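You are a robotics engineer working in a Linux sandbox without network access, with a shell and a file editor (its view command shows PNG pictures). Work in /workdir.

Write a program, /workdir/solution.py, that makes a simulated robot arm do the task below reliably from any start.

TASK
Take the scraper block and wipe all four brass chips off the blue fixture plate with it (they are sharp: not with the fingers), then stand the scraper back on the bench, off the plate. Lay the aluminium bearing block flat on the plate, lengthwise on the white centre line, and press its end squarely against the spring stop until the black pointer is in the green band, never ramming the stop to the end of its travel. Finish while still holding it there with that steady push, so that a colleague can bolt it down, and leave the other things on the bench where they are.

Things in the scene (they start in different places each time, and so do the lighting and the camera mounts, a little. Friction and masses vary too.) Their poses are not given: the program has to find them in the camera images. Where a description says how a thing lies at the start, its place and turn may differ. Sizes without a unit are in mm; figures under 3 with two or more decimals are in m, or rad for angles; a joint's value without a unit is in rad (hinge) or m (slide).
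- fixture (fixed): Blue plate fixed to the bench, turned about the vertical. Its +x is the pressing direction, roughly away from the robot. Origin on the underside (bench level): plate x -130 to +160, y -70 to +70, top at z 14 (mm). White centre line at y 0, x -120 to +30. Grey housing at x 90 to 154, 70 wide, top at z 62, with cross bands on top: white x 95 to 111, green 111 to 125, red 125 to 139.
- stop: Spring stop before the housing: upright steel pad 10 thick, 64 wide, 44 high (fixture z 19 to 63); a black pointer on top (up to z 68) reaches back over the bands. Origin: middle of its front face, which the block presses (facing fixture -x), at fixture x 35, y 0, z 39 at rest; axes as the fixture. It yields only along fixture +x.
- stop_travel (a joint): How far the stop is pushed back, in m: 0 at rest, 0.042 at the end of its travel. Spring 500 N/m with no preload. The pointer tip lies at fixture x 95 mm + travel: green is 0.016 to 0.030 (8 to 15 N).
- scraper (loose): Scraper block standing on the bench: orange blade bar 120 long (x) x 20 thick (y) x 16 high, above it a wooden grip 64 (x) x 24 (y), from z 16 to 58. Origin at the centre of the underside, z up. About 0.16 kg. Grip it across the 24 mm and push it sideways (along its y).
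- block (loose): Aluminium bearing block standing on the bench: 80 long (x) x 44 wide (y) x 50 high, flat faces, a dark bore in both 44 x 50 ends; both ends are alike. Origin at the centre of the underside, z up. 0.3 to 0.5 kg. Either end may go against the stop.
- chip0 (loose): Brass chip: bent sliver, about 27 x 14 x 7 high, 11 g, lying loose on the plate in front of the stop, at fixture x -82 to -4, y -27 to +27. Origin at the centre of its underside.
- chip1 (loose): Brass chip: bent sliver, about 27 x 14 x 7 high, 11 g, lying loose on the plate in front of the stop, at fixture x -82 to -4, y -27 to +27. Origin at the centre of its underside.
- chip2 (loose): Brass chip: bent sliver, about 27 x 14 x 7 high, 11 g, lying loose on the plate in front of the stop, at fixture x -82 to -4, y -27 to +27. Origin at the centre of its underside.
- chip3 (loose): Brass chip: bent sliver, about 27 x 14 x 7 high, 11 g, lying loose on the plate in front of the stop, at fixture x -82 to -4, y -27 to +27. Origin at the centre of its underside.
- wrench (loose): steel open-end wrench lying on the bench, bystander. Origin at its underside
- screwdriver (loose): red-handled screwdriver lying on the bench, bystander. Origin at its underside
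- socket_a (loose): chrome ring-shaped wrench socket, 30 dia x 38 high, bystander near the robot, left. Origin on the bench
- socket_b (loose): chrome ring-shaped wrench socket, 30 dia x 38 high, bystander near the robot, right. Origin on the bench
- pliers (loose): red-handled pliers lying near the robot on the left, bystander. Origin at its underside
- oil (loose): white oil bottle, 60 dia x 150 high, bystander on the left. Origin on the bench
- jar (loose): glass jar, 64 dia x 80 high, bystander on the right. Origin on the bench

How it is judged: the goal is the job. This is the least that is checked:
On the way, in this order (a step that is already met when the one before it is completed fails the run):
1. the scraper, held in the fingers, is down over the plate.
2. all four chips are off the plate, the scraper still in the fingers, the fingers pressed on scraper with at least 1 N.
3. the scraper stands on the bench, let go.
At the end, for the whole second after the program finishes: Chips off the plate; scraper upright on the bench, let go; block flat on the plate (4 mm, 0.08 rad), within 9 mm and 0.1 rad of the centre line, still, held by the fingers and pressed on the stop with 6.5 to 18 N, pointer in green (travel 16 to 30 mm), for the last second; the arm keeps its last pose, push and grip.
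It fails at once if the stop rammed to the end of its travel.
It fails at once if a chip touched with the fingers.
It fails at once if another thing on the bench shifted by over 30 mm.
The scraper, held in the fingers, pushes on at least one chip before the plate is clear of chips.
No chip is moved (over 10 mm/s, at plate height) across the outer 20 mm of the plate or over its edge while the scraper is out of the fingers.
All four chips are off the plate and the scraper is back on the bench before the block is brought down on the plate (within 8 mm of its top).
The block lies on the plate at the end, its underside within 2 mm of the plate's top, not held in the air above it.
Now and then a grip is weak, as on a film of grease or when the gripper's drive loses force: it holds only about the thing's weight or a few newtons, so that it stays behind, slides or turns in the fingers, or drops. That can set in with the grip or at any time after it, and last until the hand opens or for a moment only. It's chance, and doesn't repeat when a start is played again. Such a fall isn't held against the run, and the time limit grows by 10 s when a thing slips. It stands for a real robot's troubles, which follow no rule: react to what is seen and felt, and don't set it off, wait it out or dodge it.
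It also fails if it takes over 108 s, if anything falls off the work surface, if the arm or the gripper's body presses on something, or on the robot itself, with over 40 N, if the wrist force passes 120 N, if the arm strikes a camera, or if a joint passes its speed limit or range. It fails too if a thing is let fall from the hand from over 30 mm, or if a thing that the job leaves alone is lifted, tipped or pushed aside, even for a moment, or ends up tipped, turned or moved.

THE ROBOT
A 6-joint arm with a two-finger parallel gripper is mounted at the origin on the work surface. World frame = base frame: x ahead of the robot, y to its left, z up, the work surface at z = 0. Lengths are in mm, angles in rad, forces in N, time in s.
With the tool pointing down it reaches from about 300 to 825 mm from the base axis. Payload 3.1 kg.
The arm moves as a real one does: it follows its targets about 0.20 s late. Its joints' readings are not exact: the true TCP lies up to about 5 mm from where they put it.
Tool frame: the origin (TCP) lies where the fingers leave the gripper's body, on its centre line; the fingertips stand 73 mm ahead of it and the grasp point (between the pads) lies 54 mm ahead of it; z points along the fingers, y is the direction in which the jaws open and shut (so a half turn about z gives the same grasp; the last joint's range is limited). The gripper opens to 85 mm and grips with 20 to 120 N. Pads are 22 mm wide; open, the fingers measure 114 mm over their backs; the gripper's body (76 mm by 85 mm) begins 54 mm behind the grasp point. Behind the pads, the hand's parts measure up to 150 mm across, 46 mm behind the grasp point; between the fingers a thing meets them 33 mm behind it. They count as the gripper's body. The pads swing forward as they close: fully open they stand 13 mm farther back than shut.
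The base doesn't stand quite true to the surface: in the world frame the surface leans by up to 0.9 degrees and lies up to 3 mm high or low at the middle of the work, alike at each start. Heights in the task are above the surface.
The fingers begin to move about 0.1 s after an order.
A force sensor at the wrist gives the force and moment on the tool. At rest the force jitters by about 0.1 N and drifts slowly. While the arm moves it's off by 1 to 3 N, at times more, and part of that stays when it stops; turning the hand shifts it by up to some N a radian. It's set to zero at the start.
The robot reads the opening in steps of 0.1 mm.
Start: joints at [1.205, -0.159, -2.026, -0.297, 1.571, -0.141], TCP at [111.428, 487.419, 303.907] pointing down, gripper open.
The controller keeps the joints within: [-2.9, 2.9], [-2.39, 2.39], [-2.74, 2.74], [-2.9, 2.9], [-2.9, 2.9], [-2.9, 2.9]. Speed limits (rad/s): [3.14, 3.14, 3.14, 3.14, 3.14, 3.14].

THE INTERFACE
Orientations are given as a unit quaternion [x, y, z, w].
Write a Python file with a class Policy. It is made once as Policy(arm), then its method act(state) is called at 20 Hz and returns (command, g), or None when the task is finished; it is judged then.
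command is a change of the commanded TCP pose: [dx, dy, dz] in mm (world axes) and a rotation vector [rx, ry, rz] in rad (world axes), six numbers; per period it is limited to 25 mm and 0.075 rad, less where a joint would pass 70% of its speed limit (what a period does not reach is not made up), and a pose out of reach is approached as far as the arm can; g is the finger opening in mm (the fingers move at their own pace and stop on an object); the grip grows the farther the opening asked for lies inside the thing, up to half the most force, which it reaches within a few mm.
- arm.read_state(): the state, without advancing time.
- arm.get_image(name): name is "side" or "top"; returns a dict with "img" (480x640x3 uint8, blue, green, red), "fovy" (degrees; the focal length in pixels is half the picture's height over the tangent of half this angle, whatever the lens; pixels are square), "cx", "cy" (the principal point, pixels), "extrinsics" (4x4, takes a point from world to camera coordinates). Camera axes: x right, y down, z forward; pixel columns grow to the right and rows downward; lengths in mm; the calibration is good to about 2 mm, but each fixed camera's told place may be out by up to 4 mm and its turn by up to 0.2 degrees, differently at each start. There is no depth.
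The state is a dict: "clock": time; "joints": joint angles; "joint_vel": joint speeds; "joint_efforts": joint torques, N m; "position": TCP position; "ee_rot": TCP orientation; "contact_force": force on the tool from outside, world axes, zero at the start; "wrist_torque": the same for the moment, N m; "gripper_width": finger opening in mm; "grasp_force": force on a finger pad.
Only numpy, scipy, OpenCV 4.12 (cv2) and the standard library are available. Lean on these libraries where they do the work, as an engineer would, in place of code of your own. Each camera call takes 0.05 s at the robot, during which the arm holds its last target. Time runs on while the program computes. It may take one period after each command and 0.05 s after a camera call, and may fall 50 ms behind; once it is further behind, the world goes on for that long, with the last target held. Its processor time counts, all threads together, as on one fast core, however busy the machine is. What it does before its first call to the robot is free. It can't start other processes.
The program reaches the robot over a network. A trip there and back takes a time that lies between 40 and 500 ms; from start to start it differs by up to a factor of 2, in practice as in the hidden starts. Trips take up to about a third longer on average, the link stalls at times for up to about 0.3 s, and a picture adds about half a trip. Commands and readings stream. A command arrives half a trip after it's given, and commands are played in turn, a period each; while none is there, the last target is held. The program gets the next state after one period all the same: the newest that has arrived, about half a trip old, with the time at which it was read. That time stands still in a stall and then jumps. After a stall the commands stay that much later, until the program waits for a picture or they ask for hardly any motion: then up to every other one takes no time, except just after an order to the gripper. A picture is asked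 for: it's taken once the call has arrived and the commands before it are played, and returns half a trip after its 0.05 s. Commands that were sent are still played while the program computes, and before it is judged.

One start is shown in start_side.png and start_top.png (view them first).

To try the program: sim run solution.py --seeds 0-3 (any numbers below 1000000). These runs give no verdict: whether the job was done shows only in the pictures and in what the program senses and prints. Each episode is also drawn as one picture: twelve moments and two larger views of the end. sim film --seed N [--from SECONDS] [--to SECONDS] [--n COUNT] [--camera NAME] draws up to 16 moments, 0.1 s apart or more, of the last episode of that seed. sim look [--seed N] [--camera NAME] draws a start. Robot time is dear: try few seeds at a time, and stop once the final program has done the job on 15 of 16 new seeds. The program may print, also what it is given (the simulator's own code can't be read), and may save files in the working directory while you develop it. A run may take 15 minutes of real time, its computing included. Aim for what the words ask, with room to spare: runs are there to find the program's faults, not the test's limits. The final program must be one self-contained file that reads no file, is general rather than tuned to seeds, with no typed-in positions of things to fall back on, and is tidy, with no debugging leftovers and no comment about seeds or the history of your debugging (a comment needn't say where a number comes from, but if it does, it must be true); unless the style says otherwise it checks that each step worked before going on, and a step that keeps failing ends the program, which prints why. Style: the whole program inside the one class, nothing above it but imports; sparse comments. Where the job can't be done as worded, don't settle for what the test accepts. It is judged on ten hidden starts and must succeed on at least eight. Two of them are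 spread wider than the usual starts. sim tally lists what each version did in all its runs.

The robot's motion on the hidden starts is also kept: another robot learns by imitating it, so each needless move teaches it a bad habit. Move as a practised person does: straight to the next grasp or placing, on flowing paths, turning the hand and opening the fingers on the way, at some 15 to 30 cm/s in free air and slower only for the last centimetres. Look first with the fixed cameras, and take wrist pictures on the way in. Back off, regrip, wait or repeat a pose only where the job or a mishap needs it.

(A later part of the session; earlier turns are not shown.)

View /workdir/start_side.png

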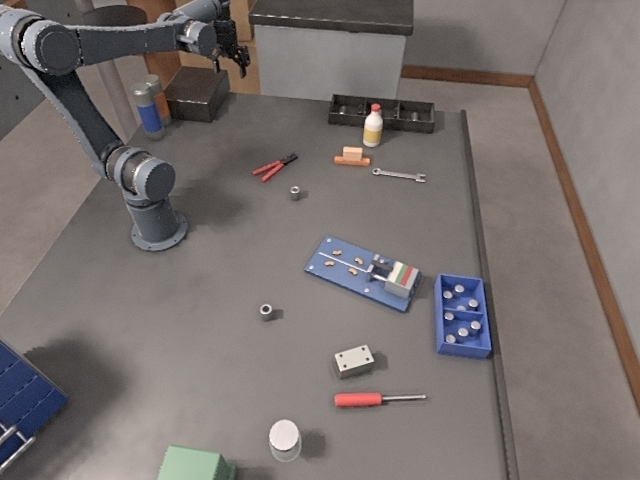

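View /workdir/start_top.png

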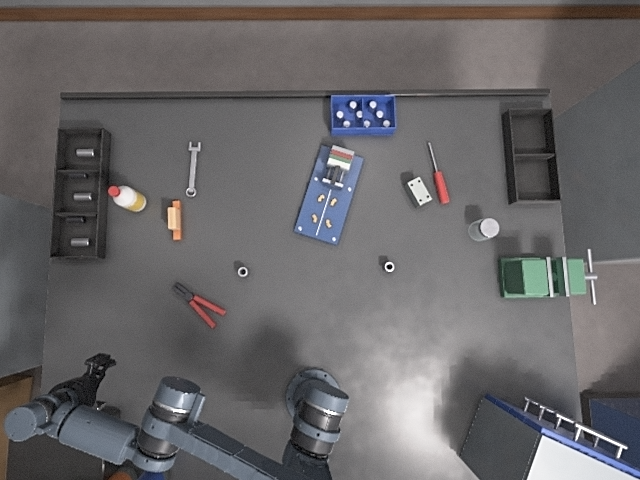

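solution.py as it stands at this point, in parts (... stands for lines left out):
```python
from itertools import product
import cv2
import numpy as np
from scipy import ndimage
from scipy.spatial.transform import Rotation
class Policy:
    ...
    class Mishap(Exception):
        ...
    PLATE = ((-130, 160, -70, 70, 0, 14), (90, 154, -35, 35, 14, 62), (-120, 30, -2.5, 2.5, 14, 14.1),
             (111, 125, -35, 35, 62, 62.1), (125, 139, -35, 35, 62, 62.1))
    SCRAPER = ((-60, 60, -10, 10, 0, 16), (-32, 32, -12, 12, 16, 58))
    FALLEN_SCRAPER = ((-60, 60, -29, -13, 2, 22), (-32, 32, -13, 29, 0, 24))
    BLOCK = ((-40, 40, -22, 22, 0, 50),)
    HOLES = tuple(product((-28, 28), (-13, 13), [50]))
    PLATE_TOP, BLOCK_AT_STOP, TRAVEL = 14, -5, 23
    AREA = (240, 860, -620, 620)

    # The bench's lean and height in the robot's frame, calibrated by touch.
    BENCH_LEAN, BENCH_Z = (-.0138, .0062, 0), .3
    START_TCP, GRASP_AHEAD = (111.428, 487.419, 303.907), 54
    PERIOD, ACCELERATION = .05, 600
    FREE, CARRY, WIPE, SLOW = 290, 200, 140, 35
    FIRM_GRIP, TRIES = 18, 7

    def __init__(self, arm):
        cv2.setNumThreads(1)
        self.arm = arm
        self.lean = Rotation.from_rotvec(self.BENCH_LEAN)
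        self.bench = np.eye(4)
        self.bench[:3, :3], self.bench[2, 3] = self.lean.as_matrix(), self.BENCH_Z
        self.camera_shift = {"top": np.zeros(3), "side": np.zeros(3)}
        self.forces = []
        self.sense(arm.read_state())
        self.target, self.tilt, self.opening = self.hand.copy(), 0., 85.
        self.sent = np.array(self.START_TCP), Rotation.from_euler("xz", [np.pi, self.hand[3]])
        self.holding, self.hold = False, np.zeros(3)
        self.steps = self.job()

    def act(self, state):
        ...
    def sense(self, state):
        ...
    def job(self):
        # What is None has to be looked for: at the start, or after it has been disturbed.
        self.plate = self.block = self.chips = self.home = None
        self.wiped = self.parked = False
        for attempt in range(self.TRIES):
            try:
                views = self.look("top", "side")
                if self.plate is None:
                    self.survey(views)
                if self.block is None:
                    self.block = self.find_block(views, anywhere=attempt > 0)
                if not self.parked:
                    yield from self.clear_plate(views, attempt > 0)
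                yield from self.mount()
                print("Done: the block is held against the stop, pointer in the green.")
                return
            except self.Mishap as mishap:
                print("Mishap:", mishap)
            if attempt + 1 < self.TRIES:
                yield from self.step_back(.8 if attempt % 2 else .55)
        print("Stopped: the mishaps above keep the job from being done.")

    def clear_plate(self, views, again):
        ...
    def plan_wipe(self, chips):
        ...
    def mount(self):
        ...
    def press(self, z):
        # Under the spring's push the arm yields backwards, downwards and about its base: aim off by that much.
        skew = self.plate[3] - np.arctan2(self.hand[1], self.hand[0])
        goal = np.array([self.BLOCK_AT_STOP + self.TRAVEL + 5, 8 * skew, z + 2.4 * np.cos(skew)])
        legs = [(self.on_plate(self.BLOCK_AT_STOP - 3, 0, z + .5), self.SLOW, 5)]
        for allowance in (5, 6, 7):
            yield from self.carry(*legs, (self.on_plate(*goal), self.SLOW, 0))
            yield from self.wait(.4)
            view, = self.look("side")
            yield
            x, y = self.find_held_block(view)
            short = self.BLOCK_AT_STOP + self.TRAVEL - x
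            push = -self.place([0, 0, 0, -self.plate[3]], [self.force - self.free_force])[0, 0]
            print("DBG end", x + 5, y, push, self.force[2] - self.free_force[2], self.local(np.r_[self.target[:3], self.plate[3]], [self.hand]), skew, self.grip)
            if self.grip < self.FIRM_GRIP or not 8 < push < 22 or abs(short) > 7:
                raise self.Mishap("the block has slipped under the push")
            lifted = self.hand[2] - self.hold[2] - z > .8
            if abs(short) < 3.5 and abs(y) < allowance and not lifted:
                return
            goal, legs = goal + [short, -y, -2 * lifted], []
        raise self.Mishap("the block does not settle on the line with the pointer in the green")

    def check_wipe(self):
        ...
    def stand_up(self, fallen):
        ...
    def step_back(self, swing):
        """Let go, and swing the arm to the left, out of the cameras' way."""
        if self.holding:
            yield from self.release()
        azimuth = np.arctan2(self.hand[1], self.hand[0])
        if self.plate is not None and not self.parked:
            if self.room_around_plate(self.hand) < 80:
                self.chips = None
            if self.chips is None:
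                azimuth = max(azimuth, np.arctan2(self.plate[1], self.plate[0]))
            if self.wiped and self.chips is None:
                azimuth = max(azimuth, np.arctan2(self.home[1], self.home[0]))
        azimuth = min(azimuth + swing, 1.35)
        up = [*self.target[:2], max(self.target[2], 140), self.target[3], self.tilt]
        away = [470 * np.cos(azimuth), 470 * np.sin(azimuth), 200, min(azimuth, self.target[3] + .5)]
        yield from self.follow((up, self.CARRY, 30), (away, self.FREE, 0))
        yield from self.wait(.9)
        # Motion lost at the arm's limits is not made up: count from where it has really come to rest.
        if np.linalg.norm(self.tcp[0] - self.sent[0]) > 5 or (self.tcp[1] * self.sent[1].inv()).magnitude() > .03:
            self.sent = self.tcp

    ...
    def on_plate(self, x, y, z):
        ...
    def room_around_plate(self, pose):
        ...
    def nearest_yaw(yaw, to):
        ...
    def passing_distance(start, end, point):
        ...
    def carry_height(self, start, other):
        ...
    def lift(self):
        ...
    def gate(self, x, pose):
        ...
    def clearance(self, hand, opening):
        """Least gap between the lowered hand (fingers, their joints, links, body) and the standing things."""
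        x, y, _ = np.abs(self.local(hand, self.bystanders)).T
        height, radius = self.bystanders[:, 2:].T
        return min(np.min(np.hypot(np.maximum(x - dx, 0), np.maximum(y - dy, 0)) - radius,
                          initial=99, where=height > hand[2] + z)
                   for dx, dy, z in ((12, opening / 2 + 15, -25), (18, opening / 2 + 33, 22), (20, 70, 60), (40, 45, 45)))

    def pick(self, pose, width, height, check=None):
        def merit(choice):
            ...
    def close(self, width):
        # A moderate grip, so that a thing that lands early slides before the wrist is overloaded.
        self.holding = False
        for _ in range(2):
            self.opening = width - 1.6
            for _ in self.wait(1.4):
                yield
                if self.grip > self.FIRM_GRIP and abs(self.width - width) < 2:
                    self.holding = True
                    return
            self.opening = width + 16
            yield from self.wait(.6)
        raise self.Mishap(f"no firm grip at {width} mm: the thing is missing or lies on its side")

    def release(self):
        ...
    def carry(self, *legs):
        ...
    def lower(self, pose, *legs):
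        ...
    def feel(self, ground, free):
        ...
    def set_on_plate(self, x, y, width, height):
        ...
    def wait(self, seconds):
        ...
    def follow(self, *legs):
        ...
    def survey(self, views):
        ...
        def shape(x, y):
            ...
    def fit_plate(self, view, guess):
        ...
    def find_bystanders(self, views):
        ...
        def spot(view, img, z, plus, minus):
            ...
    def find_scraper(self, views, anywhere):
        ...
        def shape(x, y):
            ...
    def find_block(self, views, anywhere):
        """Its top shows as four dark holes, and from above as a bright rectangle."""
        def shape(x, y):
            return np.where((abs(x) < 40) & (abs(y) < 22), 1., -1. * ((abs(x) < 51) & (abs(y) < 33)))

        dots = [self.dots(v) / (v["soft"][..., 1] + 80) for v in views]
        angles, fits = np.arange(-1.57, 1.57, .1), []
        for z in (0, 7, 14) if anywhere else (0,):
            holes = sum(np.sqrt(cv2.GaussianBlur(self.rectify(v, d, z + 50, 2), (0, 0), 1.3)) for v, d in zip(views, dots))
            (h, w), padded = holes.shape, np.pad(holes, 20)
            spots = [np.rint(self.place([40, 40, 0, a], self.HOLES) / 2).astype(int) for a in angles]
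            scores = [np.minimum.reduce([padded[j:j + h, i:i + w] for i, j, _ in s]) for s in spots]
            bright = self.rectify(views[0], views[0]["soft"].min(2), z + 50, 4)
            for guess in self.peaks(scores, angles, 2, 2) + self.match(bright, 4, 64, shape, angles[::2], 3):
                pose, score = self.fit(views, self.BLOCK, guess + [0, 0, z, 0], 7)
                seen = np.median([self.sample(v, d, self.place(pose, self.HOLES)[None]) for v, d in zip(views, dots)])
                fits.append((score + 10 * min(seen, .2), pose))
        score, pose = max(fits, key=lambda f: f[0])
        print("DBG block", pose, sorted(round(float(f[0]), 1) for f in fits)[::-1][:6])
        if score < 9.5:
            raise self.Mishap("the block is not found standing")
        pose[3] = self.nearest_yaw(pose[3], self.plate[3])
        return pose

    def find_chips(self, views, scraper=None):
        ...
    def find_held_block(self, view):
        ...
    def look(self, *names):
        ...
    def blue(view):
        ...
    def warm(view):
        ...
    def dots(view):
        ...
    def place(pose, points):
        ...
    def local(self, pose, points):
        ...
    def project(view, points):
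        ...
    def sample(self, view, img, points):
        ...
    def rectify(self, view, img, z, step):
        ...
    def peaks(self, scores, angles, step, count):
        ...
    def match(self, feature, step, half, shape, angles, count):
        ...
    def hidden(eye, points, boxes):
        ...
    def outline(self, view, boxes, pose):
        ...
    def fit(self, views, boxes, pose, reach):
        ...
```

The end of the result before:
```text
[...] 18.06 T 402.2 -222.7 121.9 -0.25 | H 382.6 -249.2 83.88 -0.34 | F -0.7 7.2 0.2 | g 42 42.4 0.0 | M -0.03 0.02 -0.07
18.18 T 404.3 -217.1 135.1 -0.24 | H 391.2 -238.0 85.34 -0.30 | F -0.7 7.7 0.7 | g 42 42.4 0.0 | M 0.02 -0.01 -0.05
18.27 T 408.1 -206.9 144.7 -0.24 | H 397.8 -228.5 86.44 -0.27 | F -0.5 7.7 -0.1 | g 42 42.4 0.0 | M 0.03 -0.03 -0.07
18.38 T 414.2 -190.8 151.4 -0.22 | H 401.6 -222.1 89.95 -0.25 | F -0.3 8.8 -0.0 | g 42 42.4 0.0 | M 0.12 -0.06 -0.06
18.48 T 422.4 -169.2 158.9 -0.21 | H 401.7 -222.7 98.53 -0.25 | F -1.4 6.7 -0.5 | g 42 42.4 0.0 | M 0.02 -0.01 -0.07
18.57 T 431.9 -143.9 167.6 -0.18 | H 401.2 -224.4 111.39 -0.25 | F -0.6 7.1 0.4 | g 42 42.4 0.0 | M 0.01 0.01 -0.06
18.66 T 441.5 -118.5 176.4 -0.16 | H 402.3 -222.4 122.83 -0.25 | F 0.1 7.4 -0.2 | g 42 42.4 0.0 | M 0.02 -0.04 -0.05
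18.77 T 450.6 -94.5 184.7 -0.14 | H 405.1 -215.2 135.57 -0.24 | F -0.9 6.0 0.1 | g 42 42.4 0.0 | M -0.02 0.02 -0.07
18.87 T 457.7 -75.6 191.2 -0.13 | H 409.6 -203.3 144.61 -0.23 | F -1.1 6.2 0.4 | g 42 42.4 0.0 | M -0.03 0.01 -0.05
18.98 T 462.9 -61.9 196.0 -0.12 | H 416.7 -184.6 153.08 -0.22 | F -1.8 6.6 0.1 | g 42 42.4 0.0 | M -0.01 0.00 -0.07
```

```bash
cd /workdir; cp solution.py debug_version.py; python3 - <<'E'
s=open('solution.py').read()
s=''.join(l for l in s.splitlines(True) if '"DBG' not in l)
def rep(a,b):
    global s
    assert s.count(a)==1,a; s=s.replace(a,b)
rep("FIRM_GRIP, TRIES = 18, 7","FIRM_GRIP, TRIES = 32, 7")
rep("self.TRAVEL + 5, 8 * skew,","self.TRAVEL + 4.3, 8 * skew - 1.5,")
rep('''        yield from self.wait(.9)
        # Motion lost at the arm's limits is not made up: count from where it has really come to rest.
        if np.linalg.norm(self.tcp[0] - self.sent[0]) > 5 or (self.tcp[1] * self.sent[1].inv()).magnitude() > .03:
            self.sent = self.tcp
''','''        yield from self.wait(.3)

    def resync(self):
        """Motion lost at the arm's limits is not made up: count from where it has really come to rest."""
        yield
        if np.linalg.norm(self.tcp[0] - self.sent[0]) > 8 or (self.tcp[1] * self.sent[1].inv()).magnitude() > .04:
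            self.sent = self.tcp
''')
rep('''                if self.plate is None:
                    self.survey''','''                if attempt:
                    yield from self.resync()
                if self.plate is None:
                    self.survey''')
rep('''        # What is None has to be looked for: at the start, or after it has been disturbed.
        self.plate = self.block = self.chips = self.home = None
        self.wiped = self.parked = False
''','')
rep('''        self.holding, self.hold = False, np.zeros(3)
''','''        # hold: the grasp point in the frame of the thing in hand.
        self.holding, self.hold, self.carry_z, self.free_force = False, np.zeros(3), None, None
        # What is None has to be looked for: at the start, or after it has been disturbed.
        self.plate = self.bystanders = self.block = self.chips = self.home = None
        self.wiped = self.parked = False
''')
rep('''                print("Done: the block is held against the stop, pointer in the green.")
''','')
rep('''and not lifted:
''','''and not lifted:
                print(f"Done: travel {self.TRAVEL - short:.1f} mm, {y:.1f} mm off the line, push {push:.1f} N.")
''')
rep("# A moderate grip, so that a thing that lands early slides before the wrist is overloaded.","# A moderate grip: if a thing lands early, it can still slide in the fingers.")
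rep('''            holes = sum(np.sqrt(cv2.GaussianBlur(self.rectify(v, d, z + 50, 2), (0, 0), 1.3)) for v, d in zip(views, dots))
''','''            holes = sum(np.sqrt(cv2.GaussianBlur(self.rectify(v, d, z + 50, 2), (0, 0), 1.3))
                        for v, d in zip(views, dots))
''')
rep('''                   for dx, dy, z in ((12, opening / 2 + 15, -25), (18, opening / 2 + 33, 22), (20, 70, 60), (40, 45, 45)))''','''                   for dx, dy, z in parts)''')
rep('''        height, radius = self.bystanders[:, 2:].T
''','''        height, radius = self.bystanders[:, 2:].T
        parts = (12, opening / 2 + 15, -25), (18, opening / 2 + 33, 22), (20, 70, 60), (40, 45, 45)
''')
open('solution.py','w').write(s)
E
awk 'length>120{print FNR": "length}' solution.py; sed -n 1,330p solution.py
```

```bash
cd /workdir; sim run solution.py --seeds 200-207 | tee f1.txt | grep -v printed:
```

```text
from itertools import product

import cv2
import numpy as np
from scipy import ndimage
from scipy.spatial.transform import Rotation


class Policy:
    """Wipes the plate with the scraper, then presses the block against the spring stop.

    Poses are [x, y, z, yaw] in the bench frame; the hand's pose is that of its grasp point.
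    The job is a generator that yields once per control period.
    """

    class Mishap(Exception):
        """A step went wrong: step back, look and take it up again."""

    # Models: boxes (x0, x1, y0, y1, z0, z1) in the thing's own frame.
    PLATE = ((-130, 160, -70, 70, 0, 14), (90, 154, -35, 35, 14, 62), (-120, 30, -2.5, 2.5, 14, 14.1),
             (111, 125, -35, 35, 62, 62.1), (125, 139, -35, 35, 62, 62.1))
    SCRAPER = ((-60, 60, -10, 10, 0, 16), (-32, 32, -12, 12, 16, 58))
    FALLEN_SCRAPER = ((-60, 60, -29, -13, 2, 22), (-32, 32, -13, 29, 0, 24))
    BLOCK = ((-40, 40, -22, 22, 0, 50),)
    HOLES = tuple(product((-28, 28), (-13, 13), [50]))
    PLATE_TOP, BLOCK_AT_STOP, TRAVEL = 14, -5, 23
    AREA = (240, 860, -620, 620)

    # The bench's lean and height in the robot's frame, calibrated by touch.
    BENCH_LEAN, BENCH_Z = (-.0138, .0062, 0), .3
    START_TCP, GRASP_AHEAD = (111.428, 487.419, 303.907), 54
    PERIOD, ACCELERATION = .05, 600
    FREE, CARRY, WIPE, SLOW = 290, 200, 140, 35
    FIRM_GRIP, TRIES = 32, 7

    def __init__(self, arm):
        cv2.setNumThreads(1)
        self.arm = arm
        self.lean = Rotation.from_rotvec(self.BENCH_LEAN)
        self.bench = np.eye(4)
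        self.bench[:3, :3], self.bench[2, 3] = self.lean.as_matrix(), self.BENCH_Z
        self.camera_shift = {"top": np.zeros(3), "side": np.zeros(3)}
        self.forces = []
        self.sense(arm.read_state())
        self.target, self.tilt, self.opening = self.hand.copy(), 0., 85.
        self.sent = np.array(self.START_TCP), Rotation.from_euler("xz", [np.pi, self.hand[3]])
        # hold: the grasp point in the frame of the thing in hand.
        self.holding, self.hold, self.carry_z, self.free_force = False, np.zeros(3), None, None
        # What is None has to be looked for: at the start, or after it has been disturbed.
        self.plate = self.bystanders = self.block = self.chips = self.home = None
        self.wiped = self.parked = False
        self.steps = self.job()

    def act(self, state):
        self.sense(state)
        try:
            next(self.steps)
        except StopIteration:
            return None
        turn = self.lean * Rotation.from_euler("xyz", [np.pi, self.tilt, self.target[3]])
        tcp = (self.bench @ [*self.target[:3], 1])[:3] - turn.apply([0, 0, self.GRASP_AHEAD])
        shift, twist = tcp - self.sent[0], (turn * self.sent[1].inv()).as_rotvec()
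        share = 1 / max(1, np.linalg.norm(shift) / 20, np.linalg.norm(twist) / .07)
        self.sent = self.sent[0] + share * shift, Rotation.from_rotvec(share * twist) * self.sent[1]
        return share * np.r_[shift, twist], self.opening

    def sense(self, state):
        turn = Rotation.from_quat(state["ee_rot"])
        self.tcp = np.array(state["position"]), turn
        point = state["position"] + turn.apply([0, 0, self.GRASP_AHEAD]) - self.bench[:3, 3]
        jaw = (self.lean.inv() * turn).apply([0, -1, 0])
        self.hand = np.r_[self.lean.inv().apply(point), np.arctan2(-jaw[0], jaw[1])]
        self.force = self.lean.inv().apply(state["contact_force"])
        self.forces = self.forces[-15:] + [self.force]
        self.width, self.grip = state["gripper_width"], state["grasp_force"]

    # ---- The job

    def job(self):
        for attempt in range(self.TRIES):
            try:
                views = self.look("top", "side")
                if attempt:
                    yield from self.resync()
                if self.plate is None:
                    self.survey(views)
                if self.block is None:
                    self.block = self.find_block(views, anywhere=attempt > 0)
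                if not self.parked:
                    yield from self.clear_plate(views, attempt > 0)
                yield from self.mount()
                return
            except self.Mishap as mishap:
                print("Mishap:", mishap)
            if attempt + 1 < self.TRIES:
                yield from self.step_back(.8 if attempt % 2 else .55)
        print("Stopped: the mishaps above keep the job from being done.")

    def clear_plate(self, views, again):
        scraper, upright = self.find_scraper(views, anywhere=again)
        if not upright:
            yield from self.stand_up(scraper)
            raise self.Mishap("the scraper had fallen over and has been stood up")
        if self.chips is None:
            self.chips = self.find_chips(views, scraper)
        if self.home is None:
            self.home = scraper
        if self.wiped and not len(self.chips) and scraper[2] == 0 and self.room_around_plate(scraper) > 55:
            self.home, self.parked = scraper, True
            return
        self.carry_z = self.carry_height(self.home, self.block)
        yield from self.pick(scraper, 24, 44)
        for _ in range(3):
            if len(self.chips):
                lane, start, towards = self.plan_wipe(self.chips)
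                z = yield from self.set_on_plate(lane, start, 24, 44)
                self.chips = None
                legs = [(self.on_plate(lane, start, z + .4), self.SLOW, 0),
                        (self.on_plate(lane, 87 * towards, z + .4), self.WIPE, 10),
                        (self.on_plate(lane, 110 * towards, self.carry_z), self.CARRY, 20), self.gate(lane, self.home)]
            elif self.passing_distance(scraper, self.home, self.on_plate(60, 0, 0)) < 150:
                legs = [self.lift(), self.gate(-43, scraper), self.gate(-43, self.home)]
            else:
                legs = [self.lift()]
            free = yield from self.lower(self.home, *legs)
            self.chips = self.find_chips(self.look("top"))
            yield
            self.wiped = not len(self.chips) and self.grip > 2
            if (yield from self.feel(0, free)) is None or self.grip <= 2:
                raise self.Mishap("the scraper has slipped")
            if self.wiped:
                yield from self.release()
                return
            print("Chips are left on the plate.")
        raise self.Mishap("the chips do not come off the plate")

    def plan_wipe(self, chips):
        """The blade's fixture x, the y to start from and the direction of the stroke."""
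        ends = list(product((-1, 1), (-1, 1), [0]))
        things = self.local(self.plate, np.vstack([
            self.place(self.home, np.multiply(ends, (60, 12, 0))),
            self.place(self.block, np.multiply(ends, (40, 22, 0))),
            *(self.place([*b[:2], 0, self.plate[3]], np.multiply(ends, b[3])) for b in self.bystanders[:2])]))
        beside = things[(things[:, 0] > -150) & (things[:, 0] < 60), 1]
        homewards = np.sign(self.local(self.plate, [self.home])[0, 1])
        strokes = []
        for towards, start in product((-1, 1), range(-68, 45, 2)):
            ahead = chips[:, 1] * towards - start
            room = np.min(beside * towards, initial=122, where=beside * towards > 0)
            gap, caught = abs(ahead).min(), (ahead > 0).sum()
            strokes.append((caught > 0, gap >= 18, caught, room, towards == homewards, min(gap, 26), start, towards))
        *_, start, towards = max(strokes)
        lane = np.clip((chips[:, 0].min() + chips[:, 0].max()) / 2, min(-45, chips[:, 0].min() + 56), -36)
        return lane, start * towards, towards

    def mount(self):
        block, self.block = self.block, None
        self.carry_z = self.carry_height(block, self.home)
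        yield from self.pick(block, 44, 40, check=None if self.parked else self.check_wipe)
        standoff = self.BLOCK_AT_STOP - 14
        z = yield from self.set_on_plate(standoff, 0, 44, 40)
        self.target[2] = self.hand[2]
        yield
        view, = self.look("side")
        yield
        x, y = self.find_held_block(view)
        if abs(x - standoff) > 10:
            raise self.Mishap("the block has shifted in the fingers")
        self.hold[:2] = self.local(self.on_plate(x, y, z), [self.hand])[0, :2]
        try:
            yield from self.press(z)
        except self.Mishap:
            if self.holding:
                self.holding = False
                yield from self.carry((self.on_plate(standoff + 6, 0, z), 2 * self.SLOW, 0))
                yield from self.release()
            raise

    def press(self, z):
        # Under the spring's push the arm yields backwards, downwards and about its base: aim off by that much.
        skew = self.plate[3] - np.arctan2(self.hand[1], self.hand[0])
        goal = np.array([self.BLOCK_AT_STOP + self.TRAVEL + 4.3, 8 * skew - 1.5, z + 2.4 * np.cos(skew)])
        legs = [(self.on_plate(self.BLOCK_AT_STOP - 3, 0, z + .5), self.SLOW, 5)]
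        for allowance in (5, 6, 7):
            yield from self.carry(*legs, (self.on_plate(*goal), self.SLOW, 0))
            yield from self.wait(.4)
            view, = self.look("side")
            yield
            x, y = self.find_held_block(view)
            short = self.BLOCK_AT_STOP + self.TRAVEL - x
            push = -self.place([0, 0, 0, -self.plate[3]], [self.force - self.free_force])[0, 0]
            if self.grip < self.FIRM_GRIP or not 8 < push < 22 or abs(short) > 7:
                raise self.Mishap("the block has slipped under the push")
            lifted = self.hand[2] - self.hold[2] - z > .8
            if abs(short) < 3.5 and abs(y) < allowance and not lifted:
                print(f"Done: travel {self.TRAVEL - short:.1f} mm, {y:.1f} mm off the line, push {push:.1f} N.")
                return
            goal, legs = goal + [short, -y, -2 * lifted], []
        raise self.Mishap("the block does not settle on the line with the pointer in the green")

    def check_wipe(self):
        """With the arm over the block, the scraper and the whole plate are in plain view."""
        view, = self.look("top")
        spots = self.place(self.home, [(-50, 0, 16), (50, 0, 16), (-20, 0, 58), (0, 0, 58), (20, 0, 58)])
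        near = np.array(list(product((-4, 0, 4), (-4, 0, 4), [0])))
        colour = self.sample(view, self.warm(view), spots + near[:, None]).min(1).max()
        if colour < .4 or len(self.find_chips([view])):
            self.chips = None
            raise self.Mishap("the scraper is not seen standing in its place, or the plate is not clear")
        self.parked = True

    def stand_up(self, fallen):
        """Take a fallen scraper by the ends of its grip and roll it upright."""
        yaw = self.nearest_yaw(fallen[3] + np.pi / 2, np.arctan2(fallen[1], fallen[0]))
        tilt = np.pi / 4 * np.sign(np.sin(yaw - fallen[3]))
        grip = spot = self.place(fallen, [(0, 13, 24)])[0]
        if abs(self.room_around_plate(grip)) < 22:
            x, y, _ = self.local(self.plate, [grip])[0]
            spot = self.on_plate(x, 115 * np.sign(y), 0)
        ground = self.PLATE_TOP * (self.room_around_plate(spot) < 0)
        self.opening = 85
        yield from self.follow(([*grip[:2], 130, yaw, tilt], self.FREE, 35),
                               ([*grip[:2], grip[2] + 12, yaw, tilt], self.CARRY, 0),
                               ([*grip, yaw, tilt], self.SLOW, 0))
        yield from self.wait(.15)
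        yield from self.close(64)
        self.hold = np.array([0, 0, 42.])
        yield from self.follow(([*grip[:2], 85, yaw, tilt], self.CARRY, 15),
                               ([*spot[:2], 85, yaw, -tilt], self.CARRY, 15),
                               ([*spot[:2], ground + 53, yaw, -tilt], self.CARRY, 0),
                               ([*spot[:2], ground + 46, yaw, -tilt], self.SLOW, 0))
        yield from self.feel(ground, np.median(self.forces, 0))

    def step_back(self, swing):
        """Let go, and swing the arm to the left, out of the cameras' way."""
        if self.holding:
            yield from self.release()
        azimuth = np.arctan2(self.hand[1], self.hand[0])
        if self.plate is not None and not self.parked:
            if self.room_around_plate(self.hand) < 80:
                self.chips = None
            if self.chips is None:
                azimuth = max(azimuth, np.arctan2(self.plate[1], self.plate[0]))
            if self.wiped and self.chips is None:
                azimuth = max(azimuth, np.arctan2(self.home[1], self.home[0]))
        azimuth = min(azimuth + swing, 1.35)
        up = [*self.target[:2], max(self.target[2], 140), self.target[3], self.tilt]
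        away = [470 * np.cos(azimuth), 470 * np.sin(azimuth), 200, min(azimuth, self.target[3] + .5)]
        yield from self.follow((up, self.CARRY, 30), (away, self.FREE, 0))
        yield from self.wait(.3)

    def resync(self):
        """Motion lost at the arm's limits is not made up: count from where it has really come to rest."""
        yield
        if np.linalg.norm(self.tcp[0] - self.sent[0]) > 8 or (self.tcp[1] * self.sent[1].inv()).magnitude() > .04:
            self.sent = self.tcp

    # ---- Handling

    def on_plate(self, x, y, z):
        return np.r_[self.place(self.plate, [(x, y, z)])[0], self.plate[3]]

    def room_around_plate(self, pose):
        x, y, _ = self.local(self.plate, [pose])[0]
        return max(abs(x - 15) - 145, abs(y) - 70)

    @staticmethod
    def nearest_yaw(yaw, to):
        return to + (yaw - to + np.pi / 2) % np.pi - np.pi / 2

    @staticmethod
    def passing_distance(start, end, point):
        way, offset = end[:2] - start[:2], point[:2] - start[:2]
        return np.linalg.norm(offset - way * np.clip(offset @ way / (way @ way + 1e-6), 0, 1))

    def carry_height(self, start, other):
        """Just over the sockets, or over the other tool if that is in the way."""
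        return 68 if self.passing_distance(start, self.on_plate(-40, 0, 0), other) < 115 else 48

    def lift(self):
        x, y, _ = self.place(self.target, [-self.hold])[0]
        return np.array([x, y, self.carry_z, self.target[3]]), self.CARRY, 12

    def gate(self, x, pose):
        """The waypoint beside the plate that keeps a carried thing clear of the stop."""
        y = self.local(self.plate, [pose])[0, 1]
        return self.on_plate(x, np.clip(y, -110, 110), self.carry_z), self.CARRY, 55

    def clearance(self, hand, opening):
        """Least gap between the lowered hand (fingers, their joints, links, body) and the standing things."""
        x, y, _ = np.abs(self.local(hand, self.bystanders)).T
        height, radius = self.bystanders[:, 2:].T
        parts = (12, opening / 2 + 15, -25), (18, opening / 2 + 33, 22), (20, 70, 60), (40, 45, 45)
        return min(np.min(np.hypot(np.maximum(x - dx, 0), np.maximum(y - dy, 0)) - radius,
                          initial=99, where=height > hand[2] + z)
                   for dx, dy, z in parts)

    def pick(self, pose, width, height, check=None):
        def merit(choice):
            shift, spare = choice
            hand = np.r_[self.place(pose, [(shift, 0, height)])[0], pose[3]]
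            return min(self.clearance(hand, width + spare), 16) - .1 * abs(shift) + .15 * spare

        shift, spare = max(product(range(-18, 19, 3), (20, 26, 32)), key=merit)
        self.hold = np.array([shift, 0., height])
        grasp = np.r_[self.place(pose, [self.hold])[0], pose[3]]
        over = max([pose[2] + 112] + [b[2] + 35 for b in self.bystanders
                                      if self.passing_distance(self.target, grasp, b) < b[3] + 85])
        careful = 6 if self.clearance(grasp, width + spare) > 12 else 24
        legs = [(np.r_[self.target[:2], over, self.target[3]], self.FREE, 35)] if self.target[2] < over else []
        for _ in self.follow(*legs, (np.r_[grasp[:2], over, grasp[3]], self.FREE, 38),
                             (grasp + [0, 0, careful, 0], self.CARRY, 0), (grasp, self.SLOW, 0)):
            if self.target[2] > over - 10:
                self.opening = width + spare
            yield
        if check:
            check()
        else:
            yield from self.wait(.15)
        yield from self.close(width)
        self.hold[2] = self.hand[2] - pose[2]

    def close(self, width):
        # A moderate grip: if a thing lands early, it can still slide in the fingers.
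        self.holding = False
        for _ in range(2):
            self.opening = width - 1.6
            for _ in self.wait(1.4):
                yield
                if self.grip > self.FIRM_GRIP and abs(self.width - width) < 2:
```

```text
seed 200: ran (23.33 s, 0.67 s of it while the program computed)
  peaks (forces smoothed over 0.04 s; joint_speed as a share of its limit): {'wrist_N': 18.09, 'joint_speed': 0.23}
    Done: travel 20.8 mm, 3.3 mm off the line, push 14.1 N.
seed 201: ran (24.08 s, 0.41 s of it while the program computed)
  peaks (forces smoothed over 0.04 s; joint_speed as a share of its limit): {'wrist_N': 18.77, 'joint_speed': 0.25}
    Done: travel 23.1 mm, 2.3 mm off the line, push 14.9 N.
seed 202: ran (24.72 s, 0.61 s of it while the program computed)
  peaks (forces smoothed over 0.04 s; joint_speed as a share of its limit): {'wrist_N': 18.48, 'joint_speed': 0.3}
    Done: travel 23.5 mm, -1.6 mm off the line, push 14.3 N.
seed 203: ran (24.32 s, 0.43 s of it while the program computed)
  peaks (forces smoothed over 0.04 s; joint_speed as a share of its limit): {'wrist_N': 17.95, 'joint_speed': 0.19}
    Done: travel 23.2 mm, 0.8 mm off the line, push 14.9 N.
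seed 204: ran (23.96 s, 0.46 s of it while the program computed)
  peaks (forces smoothed over 0.04 s; joint_speed as a share of its limit): {'wrist_N': 18.91, 'joint_speed': 0.22}
    Done: travel 22.0 mm, 5.7 mm off the line, push 15.1 N.
seed 205: ran (23.36 s, 0.39 s of it while the program computed)
  peaks (forces smoothed over 0.04 s; joint_speed as a share of its limit): {'wrist_N': 20.49, 'joint_speed': 0.19}
    Done: travel 22.5 mm, 3.0 mm off the line, push 15.9 N.
seed 206: ran (26.56 s, 0.46 s of it while the program computed)
  peaks (forces smoothed over 0.04 s; joint_speed as a share of its limit): {'wrist_N': 15.87, 'joint_speed': 0.26}
    Done: travel 24.0 mm, 2.5 mm off the line, push 14.6 N.
seed 207: ran (23.26 s, 0.38 s of it while the program computed)
  peaks (forces smoothed over 0.04 s; joint_speed as a share of its limit): {'wrist_N': 17.11, 'joint_speed': 0.22}
    Done: travel 22.4 mm, 1.0 mm off the line, push 14.0 N.
seed 200 drawn, picture: /workdir/pics/film_87_200.png
seed 201 drawn, picture: /workdir/pics/film_87_201.png
seed 202 drawn, picture: /workdir/pics/film_87_202.png
seed 203 drawn, picture: /workdir/pics/film_87_203.png
seed 204 drawn, picture: /workdir/pics/film_87_204.png
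seed 205 drawn, picture: /workdir/pics/film_87_205.png
seed 206 drawn, picture: /workdir/pics/film_87_206.png
seed 207 drawn, picture: /workdir/pics/film_87_207.png
8 run
```

```bash
cd /workdir; sim run solution.py --seeds 208-215 | tee f2.txt | grep -vE "printed:|drawn"; sim tally | tail -2; python3 - <<'E'
import cv2,glob,numpy as np
T=[]
for s in range(200,216):
    a=cv2.imread(sorted(glob.glob(f'pics/film_*_{s}.png'))[-1]); b=a[675+100:675+370,600+240:600+480]
    b=cv2.resize(b,None,fx=2,fy=2,interpolation=cv2.INTER_CUBIC); cv2.putText(b,str(s),(4,20),0,.7,(0,255,255),2); T.append(b)
for k in (0,1): cv2.imwrite(f'end{k}.png',np.vstack([np.hstack(T[8*k+i:8*k+i+4]) for i in (0,4)]))
E
```

View /workdir/end0.png

View /workdir/end1.png

```text
seed 208: ran (26.51 s, 0.44 s of it while the program computed)
  peaks (forces smoothed over 0.04 s; joint_speed as a share of its limit): {'wrist_N': 18.03, 'joint_speed': 0.29}
    Done: travel 23.9 mm, -2.8 mm off the line, push 14.6 N.
seed 209: ran (29.63 s, 0.51 s of it while the program computed)
  peaks (forces smoothed over 0.04 s; joint_speed as a share of its limit): {'wrist_N': 19.95, 'joint_speed': 0.31}
    Done: travel 23.1 mm, 1.7 mm off the line, push 16.0 N.
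seed 210: ran (24.37 s, 0.29 s of it while the program computed)
  peaks (forces smoothed over 0.04 s; joint_speed as a share of its limit): {'wrist_N': 16.87, 'joint_speed': 0.25}
    Done: travel 24.5 mm, 1.5 mm off the line, push 15.5 N.
seed 211: ran (24.17 s, 0.65 s of it while the program computed)
  peaks (forces smoothed over 0.04 s; joint_speed as a share of its limit): {'wrist_N': 20.37, 'joint_speed': 0.21}
    Done: travel 22.0 mm, 2.1 mm off the line, push 15.6 N.
seed 212: ran (31.48 s, 0.61 s of it while the program computed)
  peaks (forces smoothed over 0.04 s; joint_speed as a share of its limit): {'wrist_N': 20.03, 'joint_speed': 0.26}
    Mishap: the thing has left the fingers
    The block's holes are not visible: going by the hand's position and the force.
    Done: travel 21.1 mm, -4.1 mm off the line, push 15.2 N.
seed 213: ran (24.93 s, 0.28 s of it while the program computed)
  peaks (forces smoothed over 0.04 s; joint_speed as a share of its limit): {'wrist_N': 19.62, 'joint_speed': 0.28}
    Done: travel 23.8 mm, 2.0 mm off the line, push 15.7 N.
seed 214: ran (36.14 s, 1.06 s of it while the program computed)
  peaks (forces smoothed over 0.04 s; joint_speed as a share of its limit): {'wrist_N': 17.71, 'joint_speed': 0.31}
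    Mishap: the thing has left the fingers
    Done: travel 21.6 mm, -3.4 mm off the line, push 14.8 N.
seed 215: ran (24.27 s, 0.47 s of it while the program computed)
  peaks (forces smoothed over 0.04 s; joint_speed as a share of its limit): {'wrist_N': 19.4, 'joint_speed': 0.22}
    Done: travel 24.0 mm, -0.4 mm off the line, push 14.8 N.
8 run
version 12, dev.py: 5 runs, on seeds 106,111,113,123,128; peak wrist force 19 N, highest fall 3 mm, largest shift of a thing to be left alone 0 mm
version 13, solution.py as it stands: 16 runs, on seeds 200-215; peak wrist force 20 N, highest fall 3 mm, largest shift of a thing to be left alone 0 mm
```

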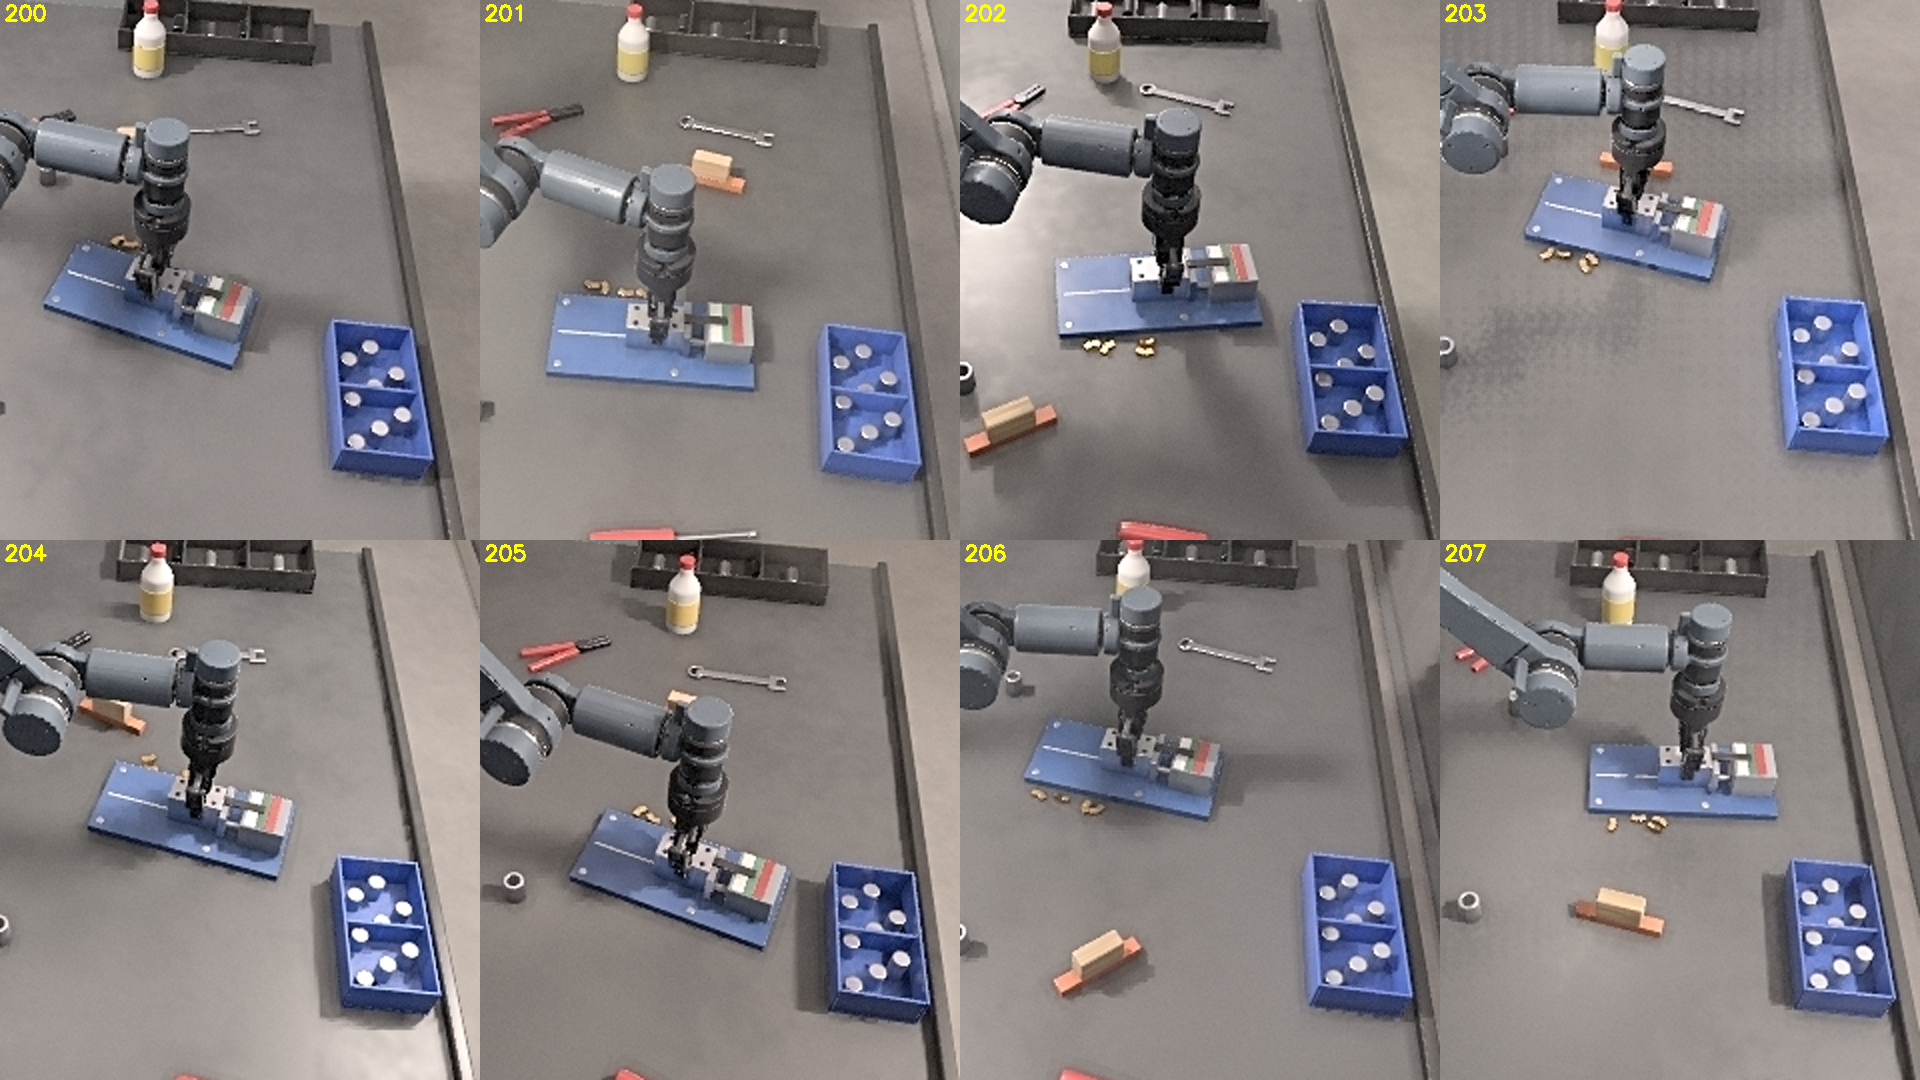

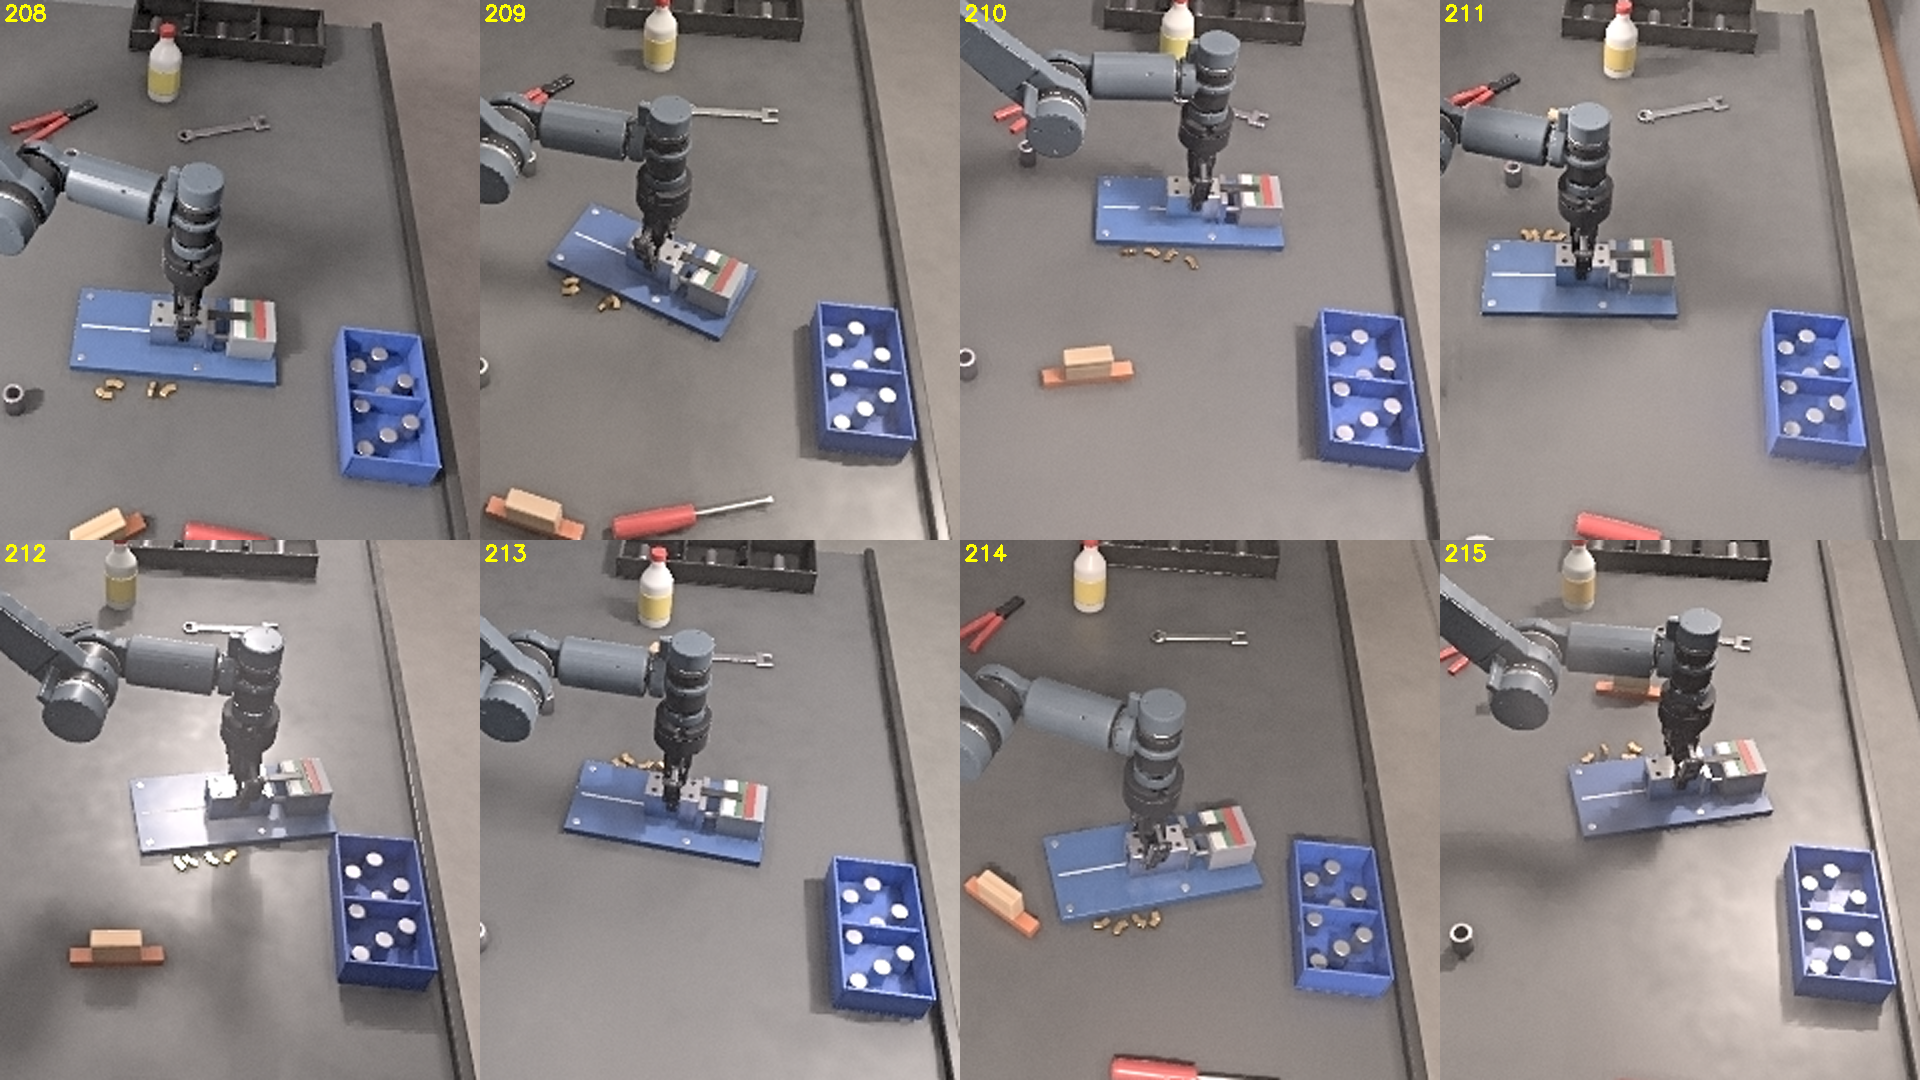

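```bash
cd /workdir; python3 -c "
import cv2,glob,numpy as np
cv2.imwrite('a.png',np.vstack([cv2.imread(sorted(glob.glob(f'pics/film_*_{s}.png'))[-1])[:675] for s in (212,214)]))"; grep -nE "DBG|seed|open\(" solution.py; wc -l solution.py
```

View /workdir/a.png

```text
675 solution.py
```

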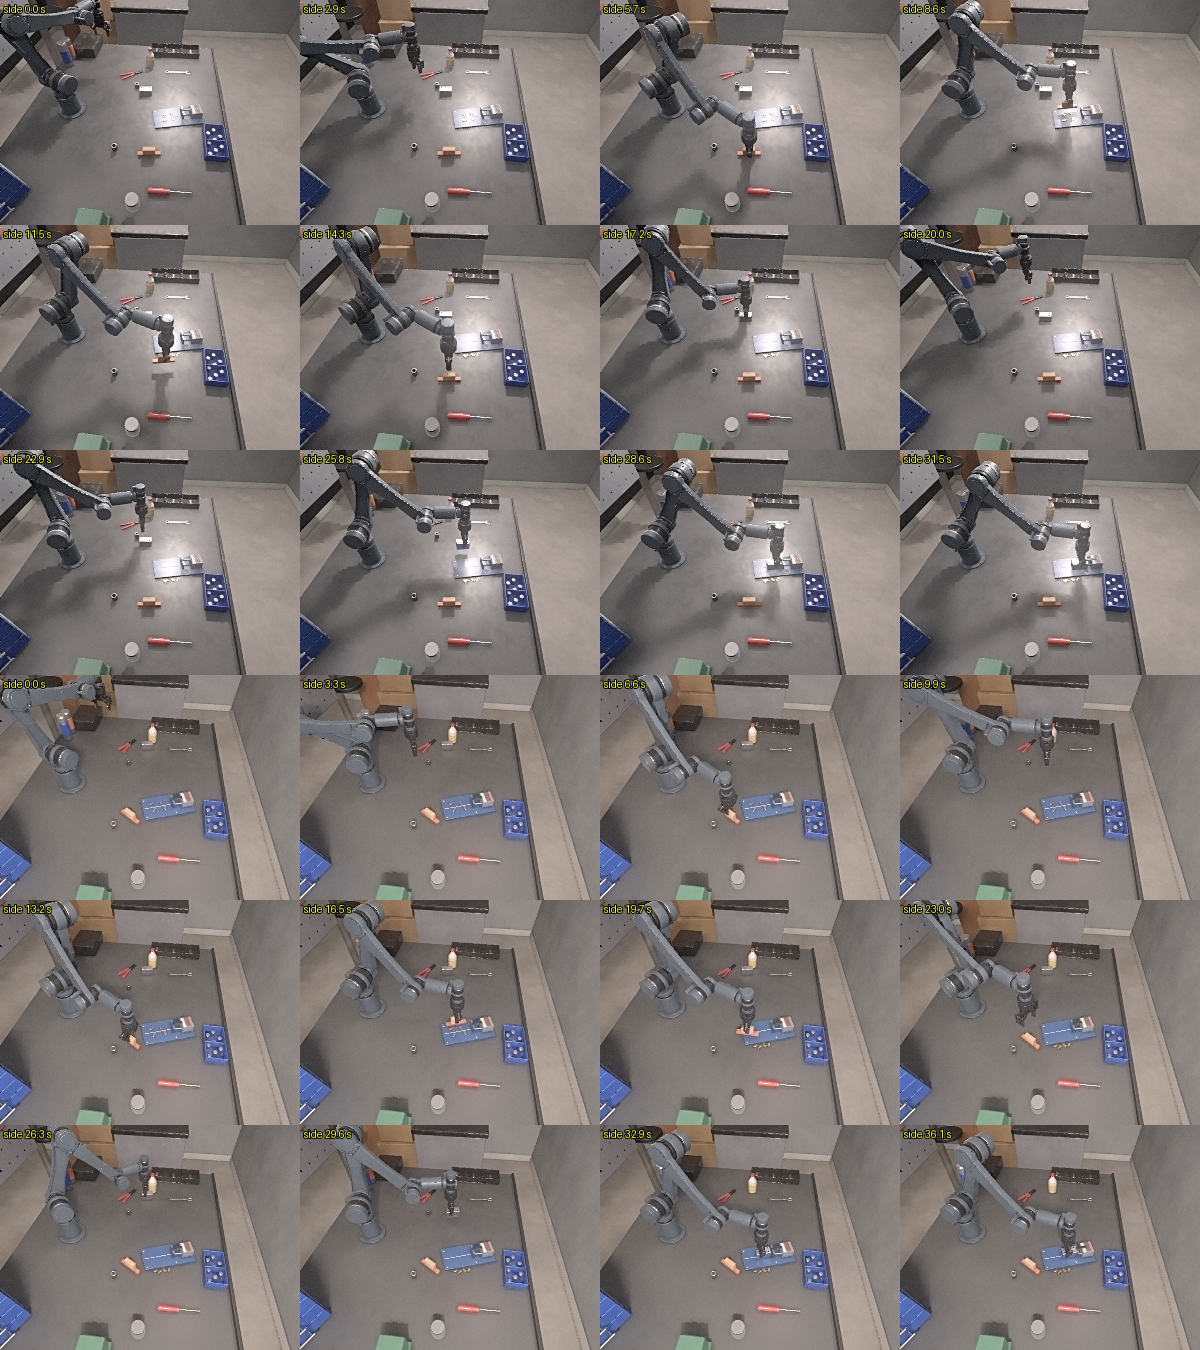

